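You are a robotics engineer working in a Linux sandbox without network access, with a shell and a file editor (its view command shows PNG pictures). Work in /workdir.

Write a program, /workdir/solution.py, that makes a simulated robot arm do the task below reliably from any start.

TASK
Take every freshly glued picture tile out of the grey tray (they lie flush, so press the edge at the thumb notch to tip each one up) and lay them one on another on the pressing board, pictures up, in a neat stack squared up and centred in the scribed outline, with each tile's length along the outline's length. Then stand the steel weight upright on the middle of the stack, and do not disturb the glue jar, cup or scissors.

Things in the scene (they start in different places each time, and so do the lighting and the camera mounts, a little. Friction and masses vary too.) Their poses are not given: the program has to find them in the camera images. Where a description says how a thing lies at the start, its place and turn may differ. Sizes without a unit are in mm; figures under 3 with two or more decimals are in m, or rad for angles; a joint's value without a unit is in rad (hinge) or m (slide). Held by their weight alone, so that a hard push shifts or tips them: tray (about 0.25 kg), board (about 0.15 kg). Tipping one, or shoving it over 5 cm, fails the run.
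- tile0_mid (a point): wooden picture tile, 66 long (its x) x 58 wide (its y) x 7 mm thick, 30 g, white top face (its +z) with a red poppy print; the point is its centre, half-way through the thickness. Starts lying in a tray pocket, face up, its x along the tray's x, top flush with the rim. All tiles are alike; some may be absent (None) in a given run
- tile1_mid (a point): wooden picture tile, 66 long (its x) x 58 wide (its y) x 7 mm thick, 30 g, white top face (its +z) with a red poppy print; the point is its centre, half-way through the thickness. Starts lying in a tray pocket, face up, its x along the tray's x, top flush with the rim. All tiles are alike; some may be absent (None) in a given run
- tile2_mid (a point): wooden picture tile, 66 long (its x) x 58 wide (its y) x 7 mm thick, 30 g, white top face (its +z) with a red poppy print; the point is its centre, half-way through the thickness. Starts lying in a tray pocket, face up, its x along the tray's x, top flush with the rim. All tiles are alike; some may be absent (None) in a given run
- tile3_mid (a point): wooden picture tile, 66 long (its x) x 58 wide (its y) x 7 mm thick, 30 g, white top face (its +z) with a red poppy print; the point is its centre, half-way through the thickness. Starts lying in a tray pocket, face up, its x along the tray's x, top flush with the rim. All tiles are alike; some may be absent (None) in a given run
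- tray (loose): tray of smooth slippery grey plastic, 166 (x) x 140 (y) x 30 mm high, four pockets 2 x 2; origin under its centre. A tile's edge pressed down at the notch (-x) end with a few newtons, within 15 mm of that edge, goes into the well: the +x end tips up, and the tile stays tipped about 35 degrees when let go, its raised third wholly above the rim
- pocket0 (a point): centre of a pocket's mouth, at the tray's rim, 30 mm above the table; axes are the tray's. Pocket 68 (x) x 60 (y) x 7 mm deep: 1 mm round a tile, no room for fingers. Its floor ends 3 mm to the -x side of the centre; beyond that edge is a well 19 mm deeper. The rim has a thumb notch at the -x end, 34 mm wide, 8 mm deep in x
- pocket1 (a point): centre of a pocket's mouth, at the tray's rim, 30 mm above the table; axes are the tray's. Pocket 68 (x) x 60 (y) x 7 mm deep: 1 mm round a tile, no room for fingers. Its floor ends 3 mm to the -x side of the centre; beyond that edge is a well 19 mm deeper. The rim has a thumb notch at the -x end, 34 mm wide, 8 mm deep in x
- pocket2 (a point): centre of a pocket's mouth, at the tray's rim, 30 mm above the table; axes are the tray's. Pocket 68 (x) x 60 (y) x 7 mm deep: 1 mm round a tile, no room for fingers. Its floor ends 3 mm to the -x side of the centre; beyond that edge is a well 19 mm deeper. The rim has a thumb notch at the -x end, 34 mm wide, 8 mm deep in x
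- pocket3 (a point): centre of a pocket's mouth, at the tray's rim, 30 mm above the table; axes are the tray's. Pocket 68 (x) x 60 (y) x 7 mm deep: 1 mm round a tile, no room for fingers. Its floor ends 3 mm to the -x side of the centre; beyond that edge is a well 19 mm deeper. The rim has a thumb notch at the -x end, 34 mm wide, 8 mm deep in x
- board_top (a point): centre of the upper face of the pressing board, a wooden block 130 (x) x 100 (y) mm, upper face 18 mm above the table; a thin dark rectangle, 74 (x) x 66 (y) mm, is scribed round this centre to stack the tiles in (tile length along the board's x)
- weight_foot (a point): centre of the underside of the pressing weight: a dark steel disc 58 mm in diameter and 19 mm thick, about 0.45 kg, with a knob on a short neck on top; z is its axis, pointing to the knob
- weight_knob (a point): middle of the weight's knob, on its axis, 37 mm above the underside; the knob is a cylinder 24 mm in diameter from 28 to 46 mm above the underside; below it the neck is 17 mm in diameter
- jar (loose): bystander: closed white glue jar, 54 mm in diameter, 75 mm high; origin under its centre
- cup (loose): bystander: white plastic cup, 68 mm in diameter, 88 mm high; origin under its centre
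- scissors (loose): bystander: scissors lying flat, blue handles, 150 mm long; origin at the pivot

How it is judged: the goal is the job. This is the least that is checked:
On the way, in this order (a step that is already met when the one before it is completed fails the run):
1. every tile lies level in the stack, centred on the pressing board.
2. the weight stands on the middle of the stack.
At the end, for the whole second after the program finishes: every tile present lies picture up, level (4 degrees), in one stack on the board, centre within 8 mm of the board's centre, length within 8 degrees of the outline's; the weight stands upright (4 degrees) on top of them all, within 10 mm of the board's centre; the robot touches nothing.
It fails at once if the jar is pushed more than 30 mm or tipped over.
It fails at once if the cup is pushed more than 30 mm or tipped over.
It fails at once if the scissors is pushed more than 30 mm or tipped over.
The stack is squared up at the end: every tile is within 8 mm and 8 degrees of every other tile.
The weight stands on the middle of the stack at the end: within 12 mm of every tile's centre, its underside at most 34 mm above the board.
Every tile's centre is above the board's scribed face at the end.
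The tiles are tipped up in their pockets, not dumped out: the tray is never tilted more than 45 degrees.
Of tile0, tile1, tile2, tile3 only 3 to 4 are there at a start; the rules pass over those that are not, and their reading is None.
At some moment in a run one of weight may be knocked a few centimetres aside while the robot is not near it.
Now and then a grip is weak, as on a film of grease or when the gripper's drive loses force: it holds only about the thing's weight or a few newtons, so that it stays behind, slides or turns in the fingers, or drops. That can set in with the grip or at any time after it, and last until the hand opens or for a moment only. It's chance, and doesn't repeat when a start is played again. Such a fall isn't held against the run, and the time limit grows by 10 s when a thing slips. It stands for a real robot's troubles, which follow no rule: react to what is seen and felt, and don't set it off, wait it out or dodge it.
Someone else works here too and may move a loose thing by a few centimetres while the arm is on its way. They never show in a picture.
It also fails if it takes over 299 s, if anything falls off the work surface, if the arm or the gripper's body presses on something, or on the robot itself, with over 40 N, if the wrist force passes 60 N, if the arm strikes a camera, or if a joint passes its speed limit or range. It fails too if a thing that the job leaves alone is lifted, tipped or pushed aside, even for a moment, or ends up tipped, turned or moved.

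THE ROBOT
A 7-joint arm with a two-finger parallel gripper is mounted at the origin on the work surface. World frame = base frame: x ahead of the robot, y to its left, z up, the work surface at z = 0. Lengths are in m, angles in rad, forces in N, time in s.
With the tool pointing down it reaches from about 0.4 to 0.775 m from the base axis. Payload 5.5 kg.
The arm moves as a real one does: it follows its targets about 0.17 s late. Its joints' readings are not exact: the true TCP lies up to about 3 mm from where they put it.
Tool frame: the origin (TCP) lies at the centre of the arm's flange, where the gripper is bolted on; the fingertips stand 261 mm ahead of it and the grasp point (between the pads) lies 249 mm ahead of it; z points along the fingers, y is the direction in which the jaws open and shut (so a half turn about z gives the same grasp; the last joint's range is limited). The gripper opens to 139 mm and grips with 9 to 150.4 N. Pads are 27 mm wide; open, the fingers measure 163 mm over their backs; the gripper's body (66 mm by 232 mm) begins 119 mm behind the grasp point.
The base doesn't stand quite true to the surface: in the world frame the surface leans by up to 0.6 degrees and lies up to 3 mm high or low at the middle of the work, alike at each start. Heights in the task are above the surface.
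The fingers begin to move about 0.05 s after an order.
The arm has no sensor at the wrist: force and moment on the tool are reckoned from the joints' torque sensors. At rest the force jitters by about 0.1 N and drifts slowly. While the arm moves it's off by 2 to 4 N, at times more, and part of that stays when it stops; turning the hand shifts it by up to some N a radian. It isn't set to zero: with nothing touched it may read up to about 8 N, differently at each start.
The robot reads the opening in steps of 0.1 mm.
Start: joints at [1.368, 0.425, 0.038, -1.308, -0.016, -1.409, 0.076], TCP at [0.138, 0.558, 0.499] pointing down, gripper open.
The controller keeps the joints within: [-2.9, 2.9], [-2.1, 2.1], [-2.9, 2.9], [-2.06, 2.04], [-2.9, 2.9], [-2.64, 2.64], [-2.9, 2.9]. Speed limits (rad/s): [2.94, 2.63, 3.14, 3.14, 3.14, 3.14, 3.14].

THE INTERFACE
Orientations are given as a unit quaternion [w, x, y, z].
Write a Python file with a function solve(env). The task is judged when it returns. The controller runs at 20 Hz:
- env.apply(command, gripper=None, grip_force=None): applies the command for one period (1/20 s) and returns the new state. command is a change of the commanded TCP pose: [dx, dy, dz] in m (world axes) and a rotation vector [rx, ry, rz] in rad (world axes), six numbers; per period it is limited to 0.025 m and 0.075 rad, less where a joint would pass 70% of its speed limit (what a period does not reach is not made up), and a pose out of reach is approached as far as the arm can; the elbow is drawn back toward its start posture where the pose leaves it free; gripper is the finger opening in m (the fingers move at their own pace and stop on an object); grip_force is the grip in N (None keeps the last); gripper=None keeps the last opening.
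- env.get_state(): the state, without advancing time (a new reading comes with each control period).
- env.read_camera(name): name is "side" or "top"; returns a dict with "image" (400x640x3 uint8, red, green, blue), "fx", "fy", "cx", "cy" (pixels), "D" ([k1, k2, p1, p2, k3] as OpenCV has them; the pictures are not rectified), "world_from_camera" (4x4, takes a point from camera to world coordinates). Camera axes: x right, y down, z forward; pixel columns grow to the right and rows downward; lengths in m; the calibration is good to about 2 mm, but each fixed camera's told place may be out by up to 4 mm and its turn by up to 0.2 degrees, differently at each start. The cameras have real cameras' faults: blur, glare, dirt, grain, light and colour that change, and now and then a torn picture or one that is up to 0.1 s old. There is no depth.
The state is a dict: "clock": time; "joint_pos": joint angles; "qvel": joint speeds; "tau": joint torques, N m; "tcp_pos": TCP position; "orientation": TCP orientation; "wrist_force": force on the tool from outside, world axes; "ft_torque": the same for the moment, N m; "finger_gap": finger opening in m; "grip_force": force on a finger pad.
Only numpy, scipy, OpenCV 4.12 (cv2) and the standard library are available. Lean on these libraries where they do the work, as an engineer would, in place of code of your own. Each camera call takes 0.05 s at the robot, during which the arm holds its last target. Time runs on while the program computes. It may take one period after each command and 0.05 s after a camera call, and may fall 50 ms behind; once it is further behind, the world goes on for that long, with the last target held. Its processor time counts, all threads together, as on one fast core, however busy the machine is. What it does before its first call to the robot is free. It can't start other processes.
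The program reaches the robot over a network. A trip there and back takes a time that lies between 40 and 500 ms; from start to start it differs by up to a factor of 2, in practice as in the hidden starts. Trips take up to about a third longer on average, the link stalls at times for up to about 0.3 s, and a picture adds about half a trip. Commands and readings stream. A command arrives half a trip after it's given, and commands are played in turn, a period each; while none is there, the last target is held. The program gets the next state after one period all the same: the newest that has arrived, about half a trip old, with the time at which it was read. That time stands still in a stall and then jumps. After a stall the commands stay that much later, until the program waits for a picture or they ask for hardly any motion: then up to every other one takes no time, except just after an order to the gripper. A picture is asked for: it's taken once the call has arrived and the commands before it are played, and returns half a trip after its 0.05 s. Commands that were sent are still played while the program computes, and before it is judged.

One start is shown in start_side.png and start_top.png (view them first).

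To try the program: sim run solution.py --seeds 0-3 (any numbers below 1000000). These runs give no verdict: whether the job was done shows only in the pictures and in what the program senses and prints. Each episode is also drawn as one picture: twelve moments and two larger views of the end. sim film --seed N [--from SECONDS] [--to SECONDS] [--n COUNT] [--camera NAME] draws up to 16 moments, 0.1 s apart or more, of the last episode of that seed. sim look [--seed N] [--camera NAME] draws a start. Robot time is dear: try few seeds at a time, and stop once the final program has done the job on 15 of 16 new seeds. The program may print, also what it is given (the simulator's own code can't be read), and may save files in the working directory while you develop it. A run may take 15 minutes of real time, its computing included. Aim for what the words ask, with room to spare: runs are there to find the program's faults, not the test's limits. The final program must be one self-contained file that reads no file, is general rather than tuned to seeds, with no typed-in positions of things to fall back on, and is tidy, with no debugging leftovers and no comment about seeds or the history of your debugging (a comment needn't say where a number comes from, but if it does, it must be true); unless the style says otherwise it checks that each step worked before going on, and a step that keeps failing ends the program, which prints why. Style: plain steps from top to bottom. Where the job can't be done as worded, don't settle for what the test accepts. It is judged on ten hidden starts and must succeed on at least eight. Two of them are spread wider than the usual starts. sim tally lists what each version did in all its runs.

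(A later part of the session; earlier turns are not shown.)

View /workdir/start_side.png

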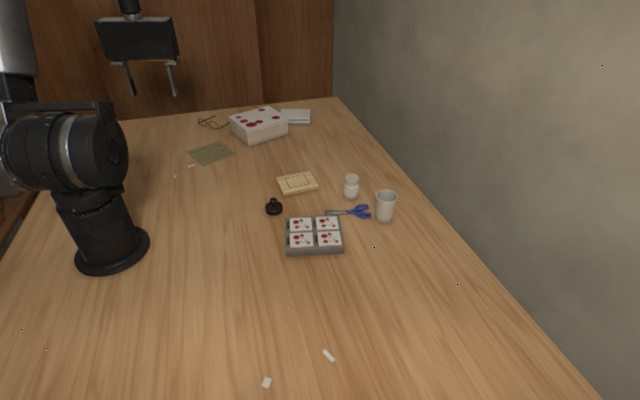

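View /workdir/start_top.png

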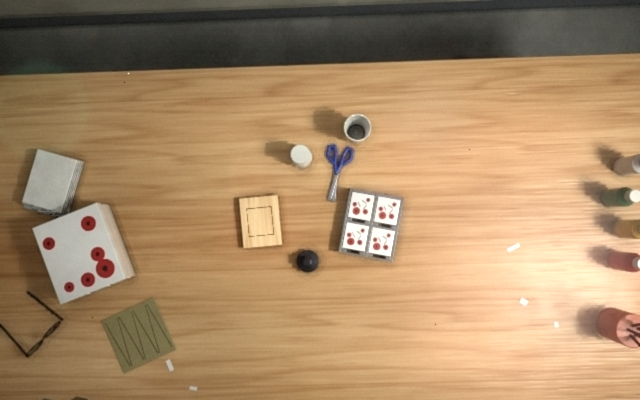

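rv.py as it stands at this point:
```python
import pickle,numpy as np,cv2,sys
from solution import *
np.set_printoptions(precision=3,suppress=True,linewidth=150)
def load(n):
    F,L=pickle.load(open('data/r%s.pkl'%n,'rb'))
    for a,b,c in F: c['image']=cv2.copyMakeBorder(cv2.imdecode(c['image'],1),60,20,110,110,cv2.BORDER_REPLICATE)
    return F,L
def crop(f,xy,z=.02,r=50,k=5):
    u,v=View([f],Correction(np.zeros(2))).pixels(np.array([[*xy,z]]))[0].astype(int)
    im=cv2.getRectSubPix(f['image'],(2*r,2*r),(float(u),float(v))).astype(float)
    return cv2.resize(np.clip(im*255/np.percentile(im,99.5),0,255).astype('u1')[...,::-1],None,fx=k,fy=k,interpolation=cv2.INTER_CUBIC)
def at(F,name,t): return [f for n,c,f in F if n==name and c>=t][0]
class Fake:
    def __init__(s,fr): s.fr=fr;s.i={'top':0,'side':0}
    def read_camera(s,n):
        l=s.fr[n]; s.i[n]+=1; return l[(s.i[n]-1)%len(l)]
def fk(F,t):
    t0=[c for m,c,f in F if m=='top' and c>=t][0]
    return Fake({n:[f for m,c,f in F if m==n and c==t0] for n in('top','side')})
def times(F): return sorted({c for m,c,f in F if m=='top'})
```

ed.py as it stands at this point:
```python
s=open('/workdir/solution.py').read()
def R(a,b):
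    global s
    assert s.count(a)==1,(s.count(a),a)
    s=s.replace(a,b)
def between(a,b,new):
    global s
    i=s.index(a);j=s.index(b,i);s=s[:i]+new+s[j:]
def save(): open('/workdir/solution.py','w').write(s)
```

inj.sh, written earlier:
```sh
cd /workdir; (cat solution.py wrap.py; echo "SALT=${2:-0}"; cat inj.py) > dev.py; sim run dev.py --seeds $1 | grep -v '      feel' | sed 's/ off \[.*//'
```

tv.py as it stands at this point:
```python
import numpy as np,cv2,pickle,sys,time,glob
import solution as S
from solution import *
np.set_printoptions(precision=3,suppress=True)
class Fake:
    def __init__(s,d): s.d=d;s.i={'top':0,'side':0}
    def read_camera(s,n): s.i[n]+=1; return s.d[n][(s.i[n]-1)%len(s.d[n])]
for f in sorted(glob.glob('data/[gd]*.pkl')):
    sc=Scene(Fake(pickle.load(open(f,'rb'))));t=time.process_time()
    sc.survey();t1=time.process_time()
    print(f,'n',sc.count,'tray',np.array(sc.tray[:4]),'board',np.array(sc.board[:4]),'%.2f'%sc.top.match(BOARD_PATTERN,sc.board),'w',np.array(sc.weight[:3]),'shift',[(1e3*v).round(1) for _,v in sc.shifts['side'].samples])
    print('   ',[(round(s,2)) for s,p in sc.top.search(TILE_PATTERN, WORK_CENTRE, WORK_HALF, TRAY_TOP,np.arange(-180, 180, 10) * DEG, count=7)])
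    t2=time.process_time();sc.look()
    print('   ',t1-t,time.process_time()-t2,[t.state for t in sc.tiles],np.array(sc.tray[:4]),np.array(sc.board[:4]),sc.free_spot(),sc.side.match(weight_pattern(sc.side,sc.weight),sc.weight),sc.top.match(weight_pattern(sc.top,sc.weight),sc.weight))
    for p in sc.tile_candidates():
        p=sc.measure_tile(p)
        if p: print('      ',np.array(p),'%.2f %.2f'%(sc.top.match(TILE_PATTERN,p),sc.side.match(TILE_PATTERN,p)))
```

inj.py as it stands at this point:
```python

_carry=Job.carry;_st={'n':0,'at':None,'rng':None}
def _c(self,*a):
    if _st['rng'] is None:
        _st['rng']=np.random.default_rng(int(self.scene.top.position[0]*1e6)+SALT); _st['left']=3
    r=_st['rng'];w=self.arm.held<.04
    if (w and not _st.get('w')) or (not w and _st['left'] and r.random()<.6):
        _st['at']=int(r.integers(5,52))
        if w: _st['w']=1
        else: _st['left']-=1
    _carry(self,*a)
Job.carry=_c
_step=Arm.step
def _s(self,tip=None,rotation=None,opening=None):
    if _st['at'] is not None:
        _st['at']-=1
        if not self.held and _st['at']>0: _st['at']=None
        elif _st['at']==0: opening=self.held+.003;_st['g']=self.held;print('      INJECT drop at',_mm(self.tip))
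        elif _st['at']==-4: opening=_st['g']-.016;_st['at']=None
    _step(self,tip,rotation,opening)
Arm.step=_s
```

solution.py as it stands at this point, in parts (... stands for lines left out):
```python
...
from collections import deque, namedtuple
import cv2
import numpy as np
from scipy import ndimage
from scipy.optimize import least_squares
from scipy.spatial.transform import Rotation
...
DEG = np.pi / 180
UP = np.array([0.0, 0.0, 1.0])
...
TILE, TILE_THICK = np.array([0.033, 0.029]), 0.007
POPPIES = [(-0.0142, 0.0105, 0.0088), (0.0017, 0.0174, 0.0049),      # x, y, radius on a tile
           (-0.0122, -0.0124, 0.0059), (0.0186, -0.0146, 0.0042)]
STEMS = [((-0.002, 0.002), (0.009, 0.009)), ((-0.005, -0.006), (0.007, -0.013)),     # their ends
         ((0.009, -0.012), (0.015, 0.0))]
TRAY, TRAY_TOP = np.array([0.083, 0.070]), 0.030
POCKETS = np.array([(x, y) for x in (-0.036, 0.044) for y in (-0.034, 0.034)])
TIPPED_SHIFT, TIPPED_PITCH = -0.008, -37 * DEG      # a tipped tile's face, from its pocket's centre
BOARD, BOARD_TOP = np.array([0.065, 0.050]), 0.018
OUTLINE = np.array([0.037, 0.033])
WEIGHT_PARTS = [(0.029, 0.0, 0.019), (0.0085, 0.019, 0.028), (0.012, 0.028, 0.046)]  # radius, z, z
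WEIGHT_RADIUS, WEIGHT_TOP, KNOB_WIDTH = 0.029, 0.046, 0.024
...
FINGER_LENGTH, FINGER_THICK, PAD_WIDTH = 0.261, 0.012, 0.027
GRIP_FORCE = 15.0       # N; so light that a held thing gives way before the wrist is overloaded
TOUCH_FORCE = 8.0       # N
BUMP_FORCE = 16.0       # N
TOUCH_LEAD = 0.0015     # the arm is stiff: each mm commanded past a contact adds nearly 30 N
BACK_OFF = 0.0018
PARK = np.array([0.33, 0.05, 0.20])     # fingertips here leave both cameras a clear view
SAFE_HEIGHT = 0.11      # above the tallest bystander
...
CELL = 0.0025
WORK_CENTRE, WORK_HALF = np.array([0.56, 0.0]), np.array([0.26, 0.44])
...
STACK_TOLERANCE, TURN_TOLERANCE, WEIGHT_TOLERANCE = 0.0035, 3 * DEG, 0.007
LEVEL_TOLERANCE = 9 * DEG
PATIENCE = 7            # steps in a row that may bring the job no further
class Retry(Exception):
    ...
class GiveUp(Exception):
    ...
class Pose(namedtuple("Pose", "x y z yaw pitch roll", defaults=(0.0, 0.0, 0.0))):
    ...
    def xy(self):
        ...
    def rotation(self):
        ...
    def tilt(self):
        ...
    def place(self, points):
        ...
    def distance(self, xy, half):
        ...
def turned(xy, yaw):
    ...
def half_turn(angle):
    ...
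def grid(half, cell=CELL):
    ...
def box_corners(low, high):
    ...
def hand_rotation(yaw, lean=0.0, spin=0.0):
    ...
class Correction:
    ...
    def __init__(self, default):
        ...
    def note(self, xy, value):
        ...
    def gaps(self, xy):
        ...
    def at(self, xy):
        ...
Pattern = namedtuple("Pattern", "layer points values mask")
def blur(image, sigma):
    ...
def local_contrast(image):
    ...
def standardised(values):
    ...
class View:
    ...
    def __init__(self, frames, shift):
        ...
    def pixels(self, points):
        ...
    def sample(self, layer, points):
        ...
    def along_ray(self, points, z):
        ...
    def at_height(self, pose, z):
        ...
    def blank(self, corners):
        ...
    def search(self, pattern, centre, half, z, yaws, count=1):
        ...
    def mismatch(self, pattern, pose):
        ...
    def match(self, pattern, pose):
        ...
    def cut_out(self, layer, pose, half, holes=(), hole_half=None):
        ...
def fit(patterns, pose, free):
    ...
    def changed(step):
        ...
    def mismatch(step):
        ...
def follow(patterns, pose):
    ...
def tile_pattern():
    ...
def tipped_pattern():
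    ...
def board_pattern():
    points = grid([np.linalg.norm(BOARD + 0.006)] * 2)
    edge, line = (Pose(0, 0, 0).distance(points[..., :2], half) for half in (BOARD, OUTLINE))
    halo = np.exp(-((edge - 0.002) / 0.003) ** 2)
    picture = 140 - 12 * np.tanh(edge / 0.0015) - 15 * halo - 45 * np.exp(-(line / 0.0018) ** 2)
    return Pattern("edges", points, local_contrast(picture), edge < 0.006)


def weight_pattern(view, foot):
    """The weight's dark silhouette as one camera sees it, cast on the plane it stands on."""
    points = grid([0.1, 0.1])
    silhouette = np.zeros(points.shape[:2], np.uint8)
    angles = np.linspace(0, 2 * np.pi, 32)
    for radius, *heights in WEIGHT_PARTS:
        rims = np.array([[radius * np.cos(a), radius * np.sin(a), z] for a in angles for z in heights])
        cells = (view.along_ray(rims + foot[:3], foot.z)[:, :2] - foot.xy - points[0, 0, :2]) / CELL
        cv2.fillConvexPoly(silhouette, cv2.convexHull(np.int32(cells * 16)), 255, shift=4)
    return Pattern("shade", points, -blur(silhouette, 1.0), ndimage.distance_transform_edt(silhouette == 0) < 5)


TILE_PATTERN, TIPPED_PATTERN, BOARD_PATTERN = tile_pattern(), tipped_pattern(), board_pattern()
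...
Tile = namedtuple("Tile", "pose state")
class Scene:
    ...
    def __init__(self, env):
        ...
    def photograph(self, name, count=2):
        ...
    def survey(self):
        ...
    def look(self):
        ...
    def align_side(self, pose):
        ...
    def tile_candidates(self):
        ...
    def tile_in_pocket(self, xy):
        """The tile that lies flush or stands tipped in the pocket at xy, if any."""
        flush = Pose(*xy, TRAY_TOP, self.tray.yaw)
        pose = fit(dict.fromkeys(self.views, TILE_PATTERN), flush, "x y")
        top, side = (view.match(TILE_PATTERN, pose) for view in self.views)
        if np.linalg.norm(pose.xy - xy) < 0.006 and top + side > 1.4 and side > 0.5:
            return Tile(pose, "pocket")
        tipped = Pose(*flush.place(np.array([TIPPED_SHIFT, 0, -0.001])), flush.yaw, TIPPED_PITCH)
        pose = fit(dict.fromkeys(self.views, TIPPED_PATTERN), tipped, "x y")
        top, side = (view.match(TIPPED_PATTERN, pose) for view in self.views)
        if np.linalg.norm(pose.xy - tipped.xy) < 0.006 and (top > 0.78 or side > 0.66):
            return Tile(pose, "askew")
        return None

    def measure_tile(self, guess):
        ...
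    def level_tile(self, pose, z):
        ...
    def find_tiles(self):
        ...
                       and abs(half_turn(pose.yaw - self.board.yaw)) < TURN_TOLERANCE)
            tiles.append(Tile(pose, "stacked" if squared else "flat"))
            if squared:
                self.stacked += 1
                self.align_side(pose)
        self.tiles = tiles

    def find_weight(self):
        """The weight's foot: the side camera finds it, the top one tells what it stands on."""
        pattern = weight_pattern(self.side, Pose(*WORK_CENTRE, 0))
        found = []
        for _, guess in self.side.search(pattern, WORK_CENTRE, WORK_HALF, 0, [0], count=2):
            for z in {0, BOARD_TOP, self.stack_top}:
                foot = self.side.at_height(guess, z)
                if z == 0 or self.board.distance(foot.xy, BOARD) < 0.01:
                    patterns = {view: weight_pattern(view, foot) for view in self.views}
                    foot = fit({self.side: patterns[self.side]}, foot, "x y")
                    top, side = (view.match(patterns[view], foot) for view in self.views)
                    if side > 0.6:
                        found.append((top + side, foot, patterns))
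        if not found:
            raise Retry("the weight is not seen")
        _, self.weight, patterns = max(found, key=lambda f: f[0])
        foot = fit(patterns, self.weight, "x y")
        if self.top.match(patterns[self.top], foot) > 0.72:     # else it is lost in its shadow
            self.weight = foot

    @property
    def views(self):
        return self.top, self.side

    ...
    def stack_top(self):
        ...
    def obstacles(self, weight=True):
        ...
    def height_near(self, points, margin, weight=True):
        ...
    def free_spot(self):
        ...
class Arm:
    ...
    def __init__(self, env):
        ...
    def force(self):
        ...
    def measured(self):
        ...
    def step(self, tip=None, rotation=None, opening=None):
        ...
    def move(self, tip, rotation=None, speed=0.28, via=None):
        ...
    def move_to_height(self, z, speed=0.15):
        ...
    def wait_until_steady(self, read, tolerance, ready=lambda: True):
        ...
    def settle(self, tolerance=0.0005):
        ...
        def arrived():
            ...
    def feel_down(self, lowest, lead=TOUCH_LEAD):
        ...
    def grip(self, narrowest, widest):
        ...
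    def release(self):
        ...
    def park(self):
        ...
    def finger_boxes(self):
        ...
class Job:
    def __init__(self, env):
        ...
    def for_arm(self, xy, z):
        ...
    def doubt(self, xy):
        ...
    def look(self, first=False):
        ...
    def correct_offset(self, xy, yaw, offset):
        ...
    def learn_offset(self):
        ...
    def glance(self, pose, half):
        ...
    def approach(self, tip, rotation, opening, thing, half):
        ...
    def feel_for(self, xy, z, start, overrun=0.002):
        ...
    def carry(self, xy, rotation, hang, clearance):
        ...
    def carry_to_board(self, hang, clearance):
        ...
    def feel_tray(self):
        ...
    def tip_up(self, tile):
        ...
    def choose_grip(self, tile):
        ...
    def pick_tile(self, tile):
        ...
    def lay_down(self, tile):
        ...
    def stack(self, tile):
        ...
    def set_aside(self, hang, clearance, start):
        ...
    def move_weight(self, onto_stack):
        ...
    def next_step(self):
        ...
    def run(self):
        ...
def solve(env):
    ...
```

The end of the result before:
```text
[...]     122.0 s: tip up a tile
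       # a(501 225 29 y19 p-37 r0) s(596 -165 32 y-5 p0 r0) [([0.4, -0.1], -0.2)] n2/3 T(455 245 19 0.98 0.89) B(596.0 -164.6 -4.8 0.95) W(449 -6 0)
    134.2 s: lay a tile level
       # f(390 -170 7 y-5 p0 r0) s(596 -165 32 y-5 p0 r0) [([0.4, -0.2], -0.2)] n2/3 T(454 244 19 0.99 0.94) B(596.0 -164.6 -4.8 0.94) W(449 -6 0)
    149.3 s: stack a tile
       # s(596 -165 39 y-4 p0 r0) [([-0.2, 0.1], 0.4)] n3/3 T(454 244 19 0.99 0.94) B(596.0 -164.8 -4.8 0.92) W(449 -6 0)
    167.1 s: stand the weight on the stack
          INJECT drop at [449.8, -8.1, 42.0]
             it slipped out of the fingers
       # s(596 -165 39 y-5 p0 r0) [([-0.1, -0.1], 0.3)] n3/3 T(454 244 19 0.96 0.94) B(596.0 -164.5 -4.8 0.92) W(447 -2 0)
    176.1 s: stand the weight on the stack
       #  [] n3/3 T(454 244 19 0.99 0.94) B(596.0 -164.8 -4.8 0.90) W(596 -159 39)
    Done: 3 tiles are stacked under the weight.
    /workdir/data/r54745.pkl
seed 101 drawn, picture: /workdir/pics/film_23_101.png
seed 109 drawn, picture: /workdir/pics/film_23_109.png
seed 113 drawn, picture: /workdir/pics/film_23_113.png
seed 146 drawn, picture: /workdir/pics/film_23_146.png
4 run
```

```bash
cd /workdir; python3 - <<'E'
from rv import *
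o=[]
for n in (54745,55322,55798,55880):
  F,L=load(n)
  sc=Scene(fk(F,0));sc.survey()
  for t in times(F)[1:]: sc.env=fk(F,t);sc.look()
  w=sc.weight;b=sc.board;print(n,b.xy,w.xy,[(fit({v:weight_pattern(v,w)},w,'x y').xy,round(float(v.match(weight_pattern(v,w),w)),2)) for v in sc.views])
  col=[]
  for v,c in zip(sc.views,('top','side')):
    im=np.mean([f['image'] for f in sc.env.fr[c]],0).astype('f4');im=cv2.undistort(im,v.matrix,sc.env.fr[c][0]['D'])
    u=v.pixels(np.array([[b.x,b.y,.05]]))[0].round().astype(int)-24
    im=im[u[1]:u[1]+48,u[0]:u[0]+48,::-1];im=cv2.resize(im*255/im.max(),None,fx=10,fy=10,interpolation=cv2.INTER_CUBIC).clip(0,255).astype('u1')
    a=np.linspace(0,6.3,40)
    cs=[np.c_[b.x+r*np.cos(a),b.y+r*np.sin(a),0*a+sc.stack_top+z] for r,z in((.029,0),(.029,.019),(.012,.046))]
    cs.append(b._replace(z=sc.stack_top).place(np.array([[1,1,0],[1,-1,0],[-1,-1,0],[-1,1,0]])*[.033,.029,0]))
    for k in cs: cv2.polylines(im,[np.int32((v.pixels(k)-u+.5)*10)],True,(0,255,0))
    col.append(im)
  o.append(np.vstack(col))
cv2.imwrite('z.png',np.hstack(o))
E
```

View /workdir/z.png

```text
54745 [ 0.596 -0.165] [ 0.596 -0.159] [(array([ 0.597, -0.157]), 0.82), (array([ 0.595, -0.16 ]), 0.86)]
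55322 [ 0.471 -0.225] [ 0.47  -0.223] [(array([ 0.471, -0.214]), 0.67), (array([ 0.47 , -0.223]), 0.88)]
55798 [0.614 0.199] [0.614 0.202] [(array([0.615, 0.202]), 0.84), (array([0.613, 0.201]), 0.88)]
55880 [0.612 0.302] [0.612 0.304] [(array([0.612, 0.304]), 0.83), (array([0.613, 0.303]), 0.85)]
```

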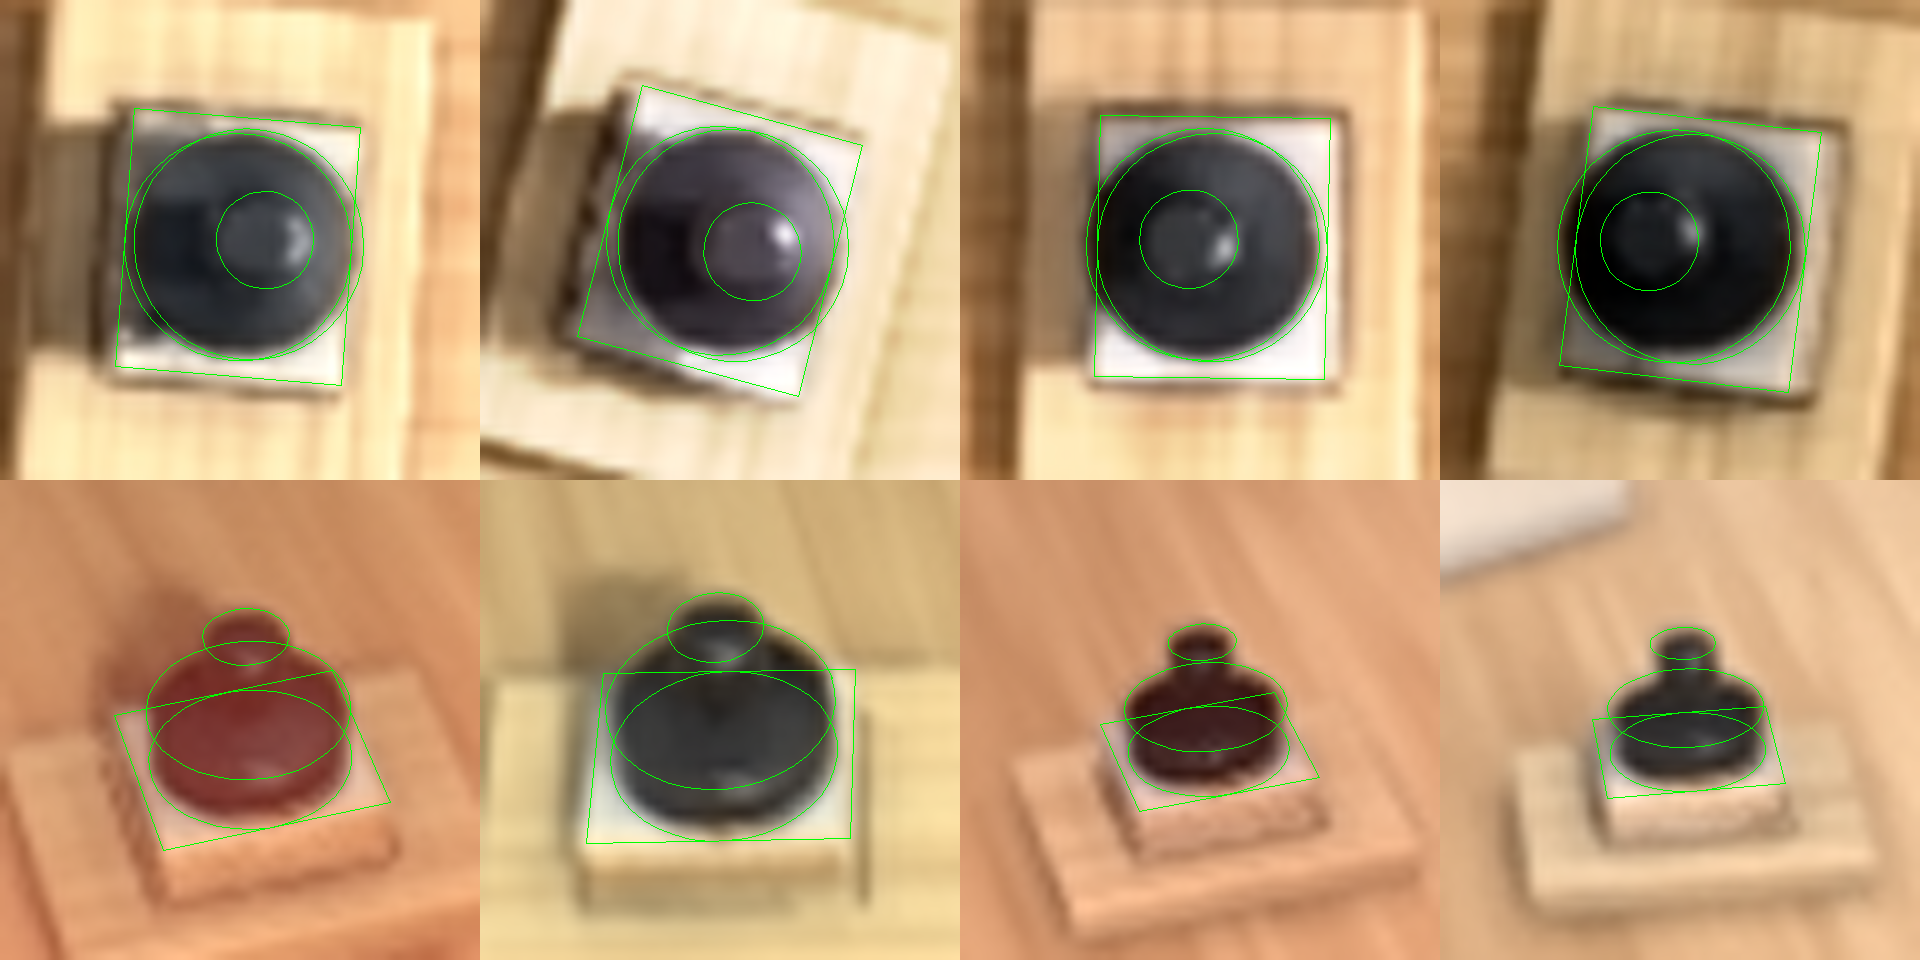

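```bash
cd /workdir; cat > tw.py <<'E'
from rv import *
from scipy import ndimage
def var(v,w,shrink,ring,sig,inner):
    P=weight_pattern(v,w);sil=-P.values>127
    d=ndimage.distance_transform_edt(~sil)-ndimage.distance_transform_edt(sil)
    val=P.values
    if shrink: val=-255*(-val/255)**shrink
    return P._replace(values=val,mask=(d<ring)&(d>-inner))
for n in (54745,55322,55798,55880):
  F,L=load(n)
  sc=Scene(fk(F,0));sc.survey()
  for t in times(F)[1:]: sc.env=fk(F,t);sc.look()
  w=sc.weight;b=sc.board;print(n)
  for a in ((0,5,1,99),(0,2.1,1,99),(2,2.1,1,99),(2,2.1,1,4),(3,1.5,1,5),(4,1.1,1,5),(3,3,1,99)):
    Ps={v:var(v,w,*a) for v in sc.views}
    print('  ',a,[(1e3*(fit(p,w,'x y').xy-b.xy)).round(1) for p in ({sc.top:Ps[sc.top]},{sc.side:Ps[sc.side]},Ps)])
E
python3 tw.py
```

```text
54745
   (0, 5, 1, 99) [array([1. , 7.4]), array([-0.5,  4.3]), array([-0.2,  5.3])]
   (0, 2.1, 1, 99) [array([0.8, 5.1]), array([-0.1,  3.3]), array([0.2, 4.3])]
   (2, 2.1, 1, 99) [array([0.5, 4.9]), array([-0.1,  3.1]), array([0.1, 3.6])]
   (2, 2.1, 1, 4) [array([0.6, 5. ]), array([-0.1,  3.1]), array([0.2, 3.6])]
   (3, 1.5, 1, 5) [array([0.4, 4.3]), array([-0.1,  2.9]), array([0. , 3.2])]
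   (4, 1.1, 1, 5) [array([0.3, 4.1]), array([-0.1,  2.7]), array([-0. ,  3.1])]
   (3, 3, 1, 99) [array([0.4, 4.9]), array([0. , 3.1]), array([0.1, 4. ])]
55322
   (0, 5, 1, 99) [array([-0. , 10.8]), array([-0.8,  2.4]), array([-0.1,  3.7])]
   (0, 2.1, 1, 99) [array([0.5, 3.1]), array([-0.3,  1.6]), array([0. , 2.3])]
   (2, 2.1, 1, 99) [array([0.3, 2.8]), array([-0.2,  1.5]), array([0. , 2.1])]
   (2, 2.1, 1, 4) [array([0.4, 2.4]), array([-0.2,  1.6]), array([0.1, 1.5])]
   (3, 1.5, 1, 5) [array([0.2, 2.1]), array([-0.1,  1.5]), array([0. , 1.5])]
   (4, 1.1, 1, 5) [array([0.2, 2.2]), array([-0. ,  1.4]), array([0.1, 1.6])]
   (3, 3, 1, 99) [array([0.5, 2.9]), array([-0.1,  1.5]), array([0.1, 2.2])]
55798
   (0, 5, 1, 99) [array([1.6, 3.5]), array([-0.9,  2.3]), array([-0.2,  3.2])]
   (0, 2.1, 1, 99) [array([0.6, 3.1]), array([-0.9,  1.9]), array([-0.3,  2.9])]
   (2, 2.1, 1, 99) [array([0.2, 2.9]), array([-0.9,  1.8]), array([-0.3,  2.8])]
   (2, 2.1, 1, 4) [array([0.8, 3.3]), array([-1. ,  1.9]), array([-0.3,  3. ])]
   (3, 1.5, 1, 5) [array([0.5, 3. ]), array([-1. ,  1.8]), array([-0.3,  2.7])]
   (4, 1.1, 1, 5) [array([0.4, 2.9]), array([-1. ,  1.7]), array([-0.3,  2.7])]
   (3, 3, 1, 99) [array([0.1, 3. ]), array([-0.9,  1.8]), array([-0.3,  2.8])]
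55880
   (0, 5, 1, 99) [array([-0.1,  2.6]), array([0.6, 0.8]), array([0.2, 2.3])]
   (0, 2.1, 1, 99) [array([0.4, 2.2]), array([0.7, 0.5]), array([0.6, 1.9])]
   (2, 2.1, 1, 99) [array([0.5, 2.1]), array([0.7, 0.5]), array([0.7, 1.3])]
   (2, 2.1, 1, 4) [array([0.3, 2.5]), array([0.7, 0.5]), array([0.7, 2. ])]
   (3, 1.5, 1, 5) [array([0.6, 2.3]), array([0.6, 0.4]), array([0.8, 1.6])]
   (4, 1.1, 1, 5) [array([0.6, 2.2]), array([0.7, 0.4]), array([0.8, 1.6])]
   (3, 3, 1, 99) [array([0.5, 2.1]), array([0.7, 0.5]), array([0.7, 1.7])]
```

```bash
cd /workdir; python3 - <<'E'
from ed import *
R('''def weight_pattern(view, foot):
    """The weight's dark silhouette as one camera sees it, cast on the plane it stands on."""''','''def weight_pattern(view, foot, margin=0.012):
    """The weight's dark silhouette as one camera sees it, cast on the plane it stands on."""''')
R('''    return Pattern("shade", points, -blur(silhouette, 1.0), ndimage.distance_transform_edt(silhouette == 0) < 5)
''','''    mask = ndimage.distance_transform_edt(silhouette == 0) * CELL < margin
    return Pattern("shade", points, -blur(silhouette / 255, 1.0) ** 2, mask)
''')
between("    def find_weight","    @property",'''    def find_weight(self):
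        """Either camera may spot the weight; the two together tell what it stands on."""
        found = []
        for view in self.views:
            pattern = weight_pattern(view, Pose(*WORK_CENTRE, 0))
            for _, guess in view.search(pattern, WORK_CENTRE, WORK_HALF, 0, [0], count=2):
                for z in {0, BOARD_TOP, self.stack_top}:
                    foot = view.at_height(guess, z)
                    if z == 0 or self.board.distance(foot.xy, BOARD) < 0.01:
                        foot = fit({view: weight_pattern(view, foot)}, foot, "x y")
                        found.append(({v: v.match(weight_pattern(v, foot), foot) for v in self.views}, foot))
        matches, foot = max(found, key=lambda f: sum(f[0].values()))
        clear = [view for view in self.views if matches[view] > 0.7]
        if not clear:
            raise Retry("the weight is not seen")
        # A narrow margin keeps the weight's own shadow from pulling the fit aside.
        self.weight = fit({view: weight_pattern(view, foot, 0.004) for view in clear}, foot, "x y")

''')
R('''        if np.linalg.norm(pose.xy - xy) < 0.006 and top + side > 1.4 and side > 0.5:
''','''        if np.linalg.norm(pose.xy - xy) < 0.006 and (top > 0.92 or (top + side > 1.4 and side > 0.5)):
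''')
save()
E
python3 - <<'E'
from rv import *
import time,glob
for n in (54745,55322,55798,55880):
  F,L=load(n)
  sc=Scene(fk(F,0));sc.survey();W=[]
  for t in times(F)[1:]: sc.env=fk(F,t);t0=time.process_time();sc.look();W.append((np.array(sc.weight[:3])*1e3).round().astype(int).tolist())
  print(n,time.process_time()-t0,sc.board.xy,W)
for f in sorted(glob.glob('data/[gd]*.pkl')):
    sc=Scene(Fake(pickle.load(open(f,'rb'))));sc.survey();w=sc.weight;print(f,sc.count,np.array(w[:3]),[v.match(weight_pattern(v,w),w) for v in sc.views])
E
cat > inj2.py <<'E'

_carry=Job.carry_to_board;_st={'at':None,'rng':None,'trig':None}
def _c(self,*a):
    if _st['rng'] is None:
        _st['rng']=np.random.default_rng(int(self.scene.top.position[0]*1e6)+SALT); _st['left']=2
    r=_st['rng'];w=self.arm.held<.04
    if (w and not _st.get('w')) or (not w and _st['left'] and self.scene.stacked>=2-_st['left']+(SALT%2)):
        _st['trig']=(self.scene.board.xy,r.uniform(.02,.085))
        if w: _st['w']=1
        else: _st['left']-=1
    return _carry(self,*a)
Job.carry_to_board=_c
_step=Arm.step
def _s(self,tip=None,rotation=None,opening=None):
    if _st['trig'] and self.held and np.linalg.norm(self.measured()[0][:2]-_st['trig'][0])<_st['trig'][1]+.035:
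        _st['trig']=None;_st['at']=1
    if _st['at'] is not None:
        _st['at']-=1
        if _st['at']==0: opening=self.held+.003;_st['g']=self.held;print('      INJECT drop at',_mm(self.measured()[0]))
        elif _st['at']==-4: opening=_st['g']-.016;_st['at']=None
    _step(self,tip,rotation,opening)
Arm.step=_s
E
sed 's/inj.py/inj2.py/' inj.sh > inj2.sh; rm data/r*; sh inj2.sh 110,119,126 0
```

```text
54745 1.5052246260000004 [ 0.596 -0.165] [[449, -6, 0], [449, -6, 0], [449, -6, 0], [449, -6, 0], [449, -7, 0], [449, -7, 0], [449, -7, 0], [449, -7, 0], [449, -7, 0], [449, -7, 0], [449, -7, 0], [447, -3, 0], [596, -161, 39]]
55322 1.7911058410000038 [ 0.471 -0.225] [[468, -83, 0], [468, -83, 0], [468, -83, 0], [468, -83, 0], [468, -84, 0], [468, -83, 0], [468, -84, 0], [468, -84, 0], [468, -83, 0], [468, -83, 0], [472, -80, 0], [470, -224, 39]]
55798 1.7812967819999983 [0.614 0.199] [[543, 35, 0], [543, 35, 0], [543, 35, 0], [543, 35, 0], [543, 36, 0], [543, 36, 0], [543, 36, 0], [543, 36, 0], [543, 36, 0], [543, 36, 0], [543, 36, 0], [547, 79, 0], [613, 201, 39]]
55880 1.6435761540000016 [0.612 0.302] [[539, -66, 0], [490, -46, 0], [490, -46, 0], [490, -45, 0], [490, -45, 0], [490, -45, 0], [490, -45, 0], [490, -45, 0], [490, -45, 0], [490, -45, 0], [490, -45, 0], [490, -45, 0], [483, -53, 0], [613, 303, 39]]
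data/d55963.pkl 4 [ 0.486 -0.079  0.   ] [np.float64(0.6540238525398698), np.float64(0.9430688482895866)]
data/d56551.pkl 4 [0.526 0.035 0.   ] [np.float64(0.6103624710878451), np.float64(0.9404465819699812)]
data/g000.pkl 3 [0.57  0.097 0.   ] [np.float64(0.8826475510411856), np.float64(0.8889549242491804)]
data/g001.pkl 4 [0.459 0.143 0.   ] [np.float64(0.9029297613872279), np.float64(0.9266595888239634)]
data/g004.pkl 3 [ 0.486 -0.014  0.   ] [np.float64(0.6791559464739663), np.float64(0.9390964287340847)]
seed 110: stopped at 111.48 s: the force at the wrist passed 60 N (111.48 s, 10.3 s of it while the program computed)
  peaks (forces smoothed over 0.04 s; joint_speed as a share of its limit): {'wrist_N': 67.47, 'joint_speed': 0.51}; upsets: ['weight knocked at 35.5 s']
  printed:
       # p p p [] n0/3 T(447 -177 18 1.00 1.00) B(622.9 274.5 9.5 1.00) W(539 111 0)
      1.9 s: tip up a tile
       # p a(396 -157 29 y18 p-37 r0) p [] n0/3 T(446 -177 18 0.99 0.94) B(622.9 274.5 9.5 1.00) W(539 111 0)
     22.6 s: lay a tile level
       # p p f(379 179 7 y10 p0 r0) [] n0/3 T(445 -175 18 1.00 0.98) B(622.9 274.5 9.5 1.00) W(549 71 0)
     35.9 s: stack a tile
          INJECT drop at [512.8, 270.7, 28.4]
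             it slipped out of the fingers
       # p p f(576 273 25 y10 p0 r0) [([-47.7, 6.0], 0.7)] n0/3 T(445 -175 18 1.00 0.98) B(623.8 274.9 8.9 0.71) W(549 71 0)
     51.8 s: stack a tile
             the fingers closed to 42 mm
       # p p f(573 286 25 y9 p0 r0) [([-48.2, 18.8], -0.1)] n0/3 T(445 -175 18 1.00 0.98) B(623.9 274.8 8.9 0.74) W(549 71 0)
     62.6 s: stack a tile
             the fingers closed to 42 mm
       # p p f(573 290 25 y8 p0 r0) [([-49.0, 20.2], 0.8)] n0/3 T(445 -175 18 1.00 0.98) B(624.3 275.9 7.2 0.70) W(549 71 0)
     73.4 s: stack a tile
             the fingers closed to 42 mm
       # p p f(573 294 25 y7 p0 r0) [([-49.6, 21.2], 1.9)] n0/3 T(445 -175 18 1.00 0.98) B(624.5 277.1 5.4 0.62) W(549 71 0)
     84.2 s: stack a tile
             the fingers closed to 42 mm
       # p p f(573 297 25 y6 p0 r0) [([-31.1, 20.3], 4.5)] n0/3 T(445 -175 18 1.00 0.98) B(604.7 277.4 1.7 0.56) W(549 71 0)
     95.2 s: stack a tile
             the fingers closed to 42 mm
       # p p f(573 303 7 y6 p0 r0) [] n0/3 T(445 -175 18 1.00 0.98) B(681.1 284.3 9.6 0.55) W(549 71 0)
    106.4 s: stack a tile
    /workdir/data/r55852.pkl
seed 119: ran (292.57 s, 23.91 s of it while the program computed)
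  peaks (forces smoothed over 0.04 s; joint_speed as a share of its limit): {'wrist_N': 39.02, 'joint_speed': 0.4}; upsets: ['weight knocked at 26.9 s', 'board was moved 27 mm at 53.4 s']
  printed:
       # p p p [] n0/3 T(575 254 -12 1.00 1.00) B(581.0 -331.3 -22.2 1.00) W(525 66 0)
      1.9 s: tip up a tile
       # a(528 230 29 y-12 p-37 r0) p p [] n0/3 T(576 254 -12 0.99 0.99) B(581.0 -331.4 -22.2 1.00) W(525 66 0)
     25.1 s: lay a tile level
       # p p f(409 -96 7 y-22 p0 r0) [] n0/3 T(575 257 -12 0.99 0.99) B(581.0 -331.4 -22.3 1.00) W(472 27 0)
     40.8 s: stack a tile
          INJECT drop at [506.8, -322.2, 29.7]
             it slipped out of the fingers
       # p p f(553 -331 25 y-22 p0 r0) [([-3.4, 4.8], -0.4)] n0/3 T(575 257 -12 0.99 0.99) B(554.4 -337.2 -22.1 0.97) W(472 27 0)
     57.6 s: stack a tile
       # p p s(554 -337 25 y-22 p0 r0) [([-0.6, 0.4], 0.1)] n1/3 T(575 257 -12 0.99 0.99) B(554.4 -337.2 -22.1 0.97) W(472 27 0)
     76.2 s: tip up a tile
       # a(543 300 29 y-13 p-37 r0) p s(554 -337 25 y-22 p0 r0) [([-0.6, 0.4], 0.1)] n1/3 T(575 257 -13 0.98 0.96) B(554.4 -337.2 -22.1 0.97) W(472 27 0)
     88.8 s: lay a tile level
       # p f(397 -139 7 y-21 p0 r0) s(554 -337 25 y-22 p0 r0) [([-0.4, 0.4], 0.0)] n1/3 T(575 257 -13 0.98 0.96) B(554.2 -337.1 -22.0 0.97) W(472 27 0)
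    105.7 s: stack a tile
          INJECT drop at [468.3, -320.9, 41.1]
             it slipped out of the fingers
       # p a(514 -335 31 y-25 p-13 r1) [([-34.2, -14.4], -1.9)] n1/3 T(575 257 -12 0.98 0.96) B(550.8 -335.8 -23.3 0.79) W(472 27 0)
    120.4 s: lay a tile level
       # p f(400 -140 7 y-24 p0 r0) s(554 -337 25 y-22 p0 r0) [([-0.6, 0.3], -0.0)] n1/3 T(575 257 -12 0.98 0.96) B(554.4 -337.2 -22.1 0.97) W(472 27 0)
    134.0 s: stack a tile
       # p s(554 -337 32 y-22 p0 r0) [([-0.4, -0.1], -0.0)] n2/3 T(575 257 -13 0.98 0.96) B(554.3 -337.1 -22.0 0.96) W(472 27 0)
    155.1 s: tip up a tile
       # a(620 281 29 y-13 p-37 r0) s(554 -337 32 y-22 p0 r0) [([-0.6, -0.1], 0.1)] n2/3 T(576 257 -13 0.97 0.95) B(554.5 -337.2 -22.1 0.96) W(472 27 0)
    167.1 s: lay a tile level
       # f(398 -139 7 y-22 p0 r0) s(554 -337 32 y-22 p0 r0) [([-0.6, -0.1], 0.1)] n2/3 T(575 257 -13 0.97 0.95) B(554.4 -337.2 -22.1 0.96) W(472 27 0)
    183.7 s: stack a tile
       # s(554 -337 39 y-22 p0 r0) [([-0.5, 0.0], -0.2)] n3/3 T(575 257 -13 0.97 0.95) B(554.3 -337.1 -22.0 0.94) W(472 27 0)
    205.0 s: stand the weight on the stack
             it slipped out of the fingers
       # s(554 -337 39 y-22 p0 r0) [([-0.5, 0.0], -0.2)] n3/3 T(575 257 -13 0.97 0.95) B(554.3 -337.1 -22.0 0.94) W(472 28 0)
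    214.7 s: stand the weight on the stack
             it slipped out of the fingers
       # s(554 -337 39 y-22 p0 r0) [([-0.5, 0.0], -0.2)] n3/3 T(575 257 -13 0.97 0.95) B(554.3 -337.1 -22.0 0.94) W(471 29 0)
    224.6 s: stand the weight on the stack
          INJECT drop at [493.2, -256.4, 84.8]
             it slipped out of the fingers
       # f(659 -385 7 y-23 p0 r0) [] n2/3 T(575 257 -13 0.97 0.95) B(553.3 -336.6 -22.0 0.69) W(521 -319 18)
    237.9 s: take the weight off the board
             the hand has bumped into something
       # f(659 -385 7 y-23 p0 r0) [] n2/3 T(575 257 -13 0.97 0.95) B(553.1 -336.6 -22.0 0.72) W(521 -320 18)
    246.3 s: take the weight off the board
             the hand has bumped into something
       # f(659 -385 7 y-23 p0 r0) [] n2/3 T(575 257 -13 0.97 0.95) B(553.4 -336.7 -22.1 0.71) W(521 -320 18)
    254.9 s: take the weight off the board
       # f(659 -385 7 y-23 p0 r0) f(570 -344 32 y-22 p0 r0) [([16.8, -0.5], 0.3)] n1/3 T(575 257 -13 0.97 0.95) B(554.2 -337.1 -22.0 0.95) W(394 -127 0)
    270.2 s: stack a tile
       # f(659 -385 7 y-23 p0 r0) s(554 -337 32 y-22 p0 r0) [([-0.5, 0.0], 0.0)] n2/3 T(575 257 -13 0.97 0.95) B(554.2 -337.1 -22.1 0.94) W(394 -127 0)
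    Stopped: 7 steps in a row got no further; the next was to stack a tile.
    /workdir/data/r57937.pkl
seed 126: ran (273.47 s, 20.87 s of it while the program computed)
  peaks (forces smoothed over 0.04 s; joint_speed as a share of its limit): {'wrist_N': 39.94, 'joint_speed': 0.68}; upsets: ['weight knocked at 9.7 s', 'board was moved 18 mm at 54.7 s']
  printed:
       # p p p [] n0/3 T(550 193 18 1.00 1.00) B(429.5 -168.0 20.3 1.00) W(531 -25 0)
      1.9 s: tip up a tile
       # a(520 148 29 y18 p-37 r0) p p [] n0/3 T(550 193 18 0.99 0.97) B(429.5 -168.0 20.3 1.00) W(512 25 0)
     26.4 s: lay a tile level
       # p p f(363 295 7 y20 p0 r0) [] n0/3 T(550 189 19 0.97 0.98) B(429.4 -167.8 20.3 0.98) W(512 25 0)
     40.8 s: stack a tile
          INJECT drop at [389.5, -107.5, 28.2]
             it slipped out of the fingers
       # p p f(403 -147 25 y20 p0 r0) [([-25.8, 12.9], -0.6)] n0/3 T(550 189 19 0.98 0.98) B(431.8 -150.2 20.5 0.86) W(512 25 0)
     58.0 s: stack a tile
       # p p s(431 -149 25 y21 p0 r0) [([0.0, 1.2], 0.5)] n1/3 T(550 189 19 0.97 0.98) B(430.9 -150.0 20.3 0.98) W(512 25 0)
     75.0 s: tip up a tile
       # p a(574 234 29 y19 p-37 r0) s(430 -149 25 y21 p0 r0) [([-0.0, 1.4], 0.4)] n1/3 T(550 189 19 0.96 0.95) B(431.0 -150.2 20.4 0.99) W(512 25 0)
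     89.0 s: lay a tile level
       # p f(360 300 7 y20 p0 r0) s(431 -149 25 y21 p0 r0) [([0.1, 1.2], 0.6)] n1/3 T(549 189 19 0.96 0.97) B(430.8 -150.0 20.3 0.97) W(512 25 0)
    103.5 s: stack a tile
          INJECT drop at [385.3, -77.4, 41.8]
             it slipped out of the fingers
       # p f(378 -69 7 y17 p0 r0) s(430 -149 25 y21 p0 r0) [([0.0, 1.5], 0.5)] n1/3 T(549 189 19 0.96 0.97) B(431.0 -150.1 20.3 0.99) W(512 25 0)
    117.8 s: stack a tile
       # p f(359 300 7 y91 p0 r0) s(430 -149 25 y21 p0 r0) [([0.0, 1.6], 0.5)] n1/3 T(549 189 19 0.96 0.97) B(431.0 -150.2 20.4 0.99) W(512 25 0)
    139.5 s: stack a tile
       # p s(430 -149 32 y-159 p0 r0) [([-1.1, 1.3], 0.2)] n2/3 T(549 189 19 0.96 0.97) B(431.0 -150.2 20.3 0.99) W(512 25 0)
    161.3 s: tip up a tile
       # a(595 169 29 y19 p-37 r0) s(430 -149 32 y-159 p0 r0) [([-1.1, 1.4], 0.2)] n2/3 T(549 189 19 0.95 0.94) B(431.1 -150.2 20.3 0.98) W(512 25 0)
    173.4 s: lay a tile level
       # f(360 301 7 y20 p0 r0) s(429 -149 32 y-159 p0 r0) [([-1.0, 1.2], 0.2)] n2/3 T(549 189 19 0.94 0.96) B(430.9 -150.0 20.3 0.97) W(512 25 0)
    188.8 s: stack a tile
       # s(431 -151 39 y21 p0 r0) [([-0.2, -1.2], 0.3)] n3/3 T(549 189 19 0.94 0.96) B(431.0 -150.1 20.4 0.98) W(512 25 0)
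    210.0 s: stand the weight on the stack
          INJECT drop at [439.7, -55.4, 84.0]
             it slipped out of the fingers
       #  [] n3/3 T(549 189 19 0.94 0.96) B(430.9 -150.0 20.5 0.96) W(433 -138 39)
    222.5 s: take the weight off the board
       # f(438 -140 39 y20 p0 r0) [([9.7, 6.7], -0.7)] n2/3 T(549 189 19 0.94 0.96) B(430.8 -149.6 20.5 0.91) W(419 22 0)
    236.1 s: stack a tile
       # s(430 -149 39 y20 p0 r0) [([-0.4, 0.7], -0.1)] n3/3 T(549 189 19 0.94 0.96) B(430.8 -149.7 20.5 0.93) W(419 22 0)
    253.4 s: stand the weight on the stack
       #  [] n3/3 T(549 189 19 0.94 0.96) B(430.9 -149.8 20.5 0.94) W(429 -148 39)
    Done: 3 tiles are stacked under the weight.
    /workdir/data/r55855.pkl
seed 110 drawn, picture: /workdir/pics/film_26_110.png
seed 119 drawn, picture: /workdir/pics/film_26_119.png
seed 126 drawn, picture: /workdir/pics/film_26_126.png
3 run
```

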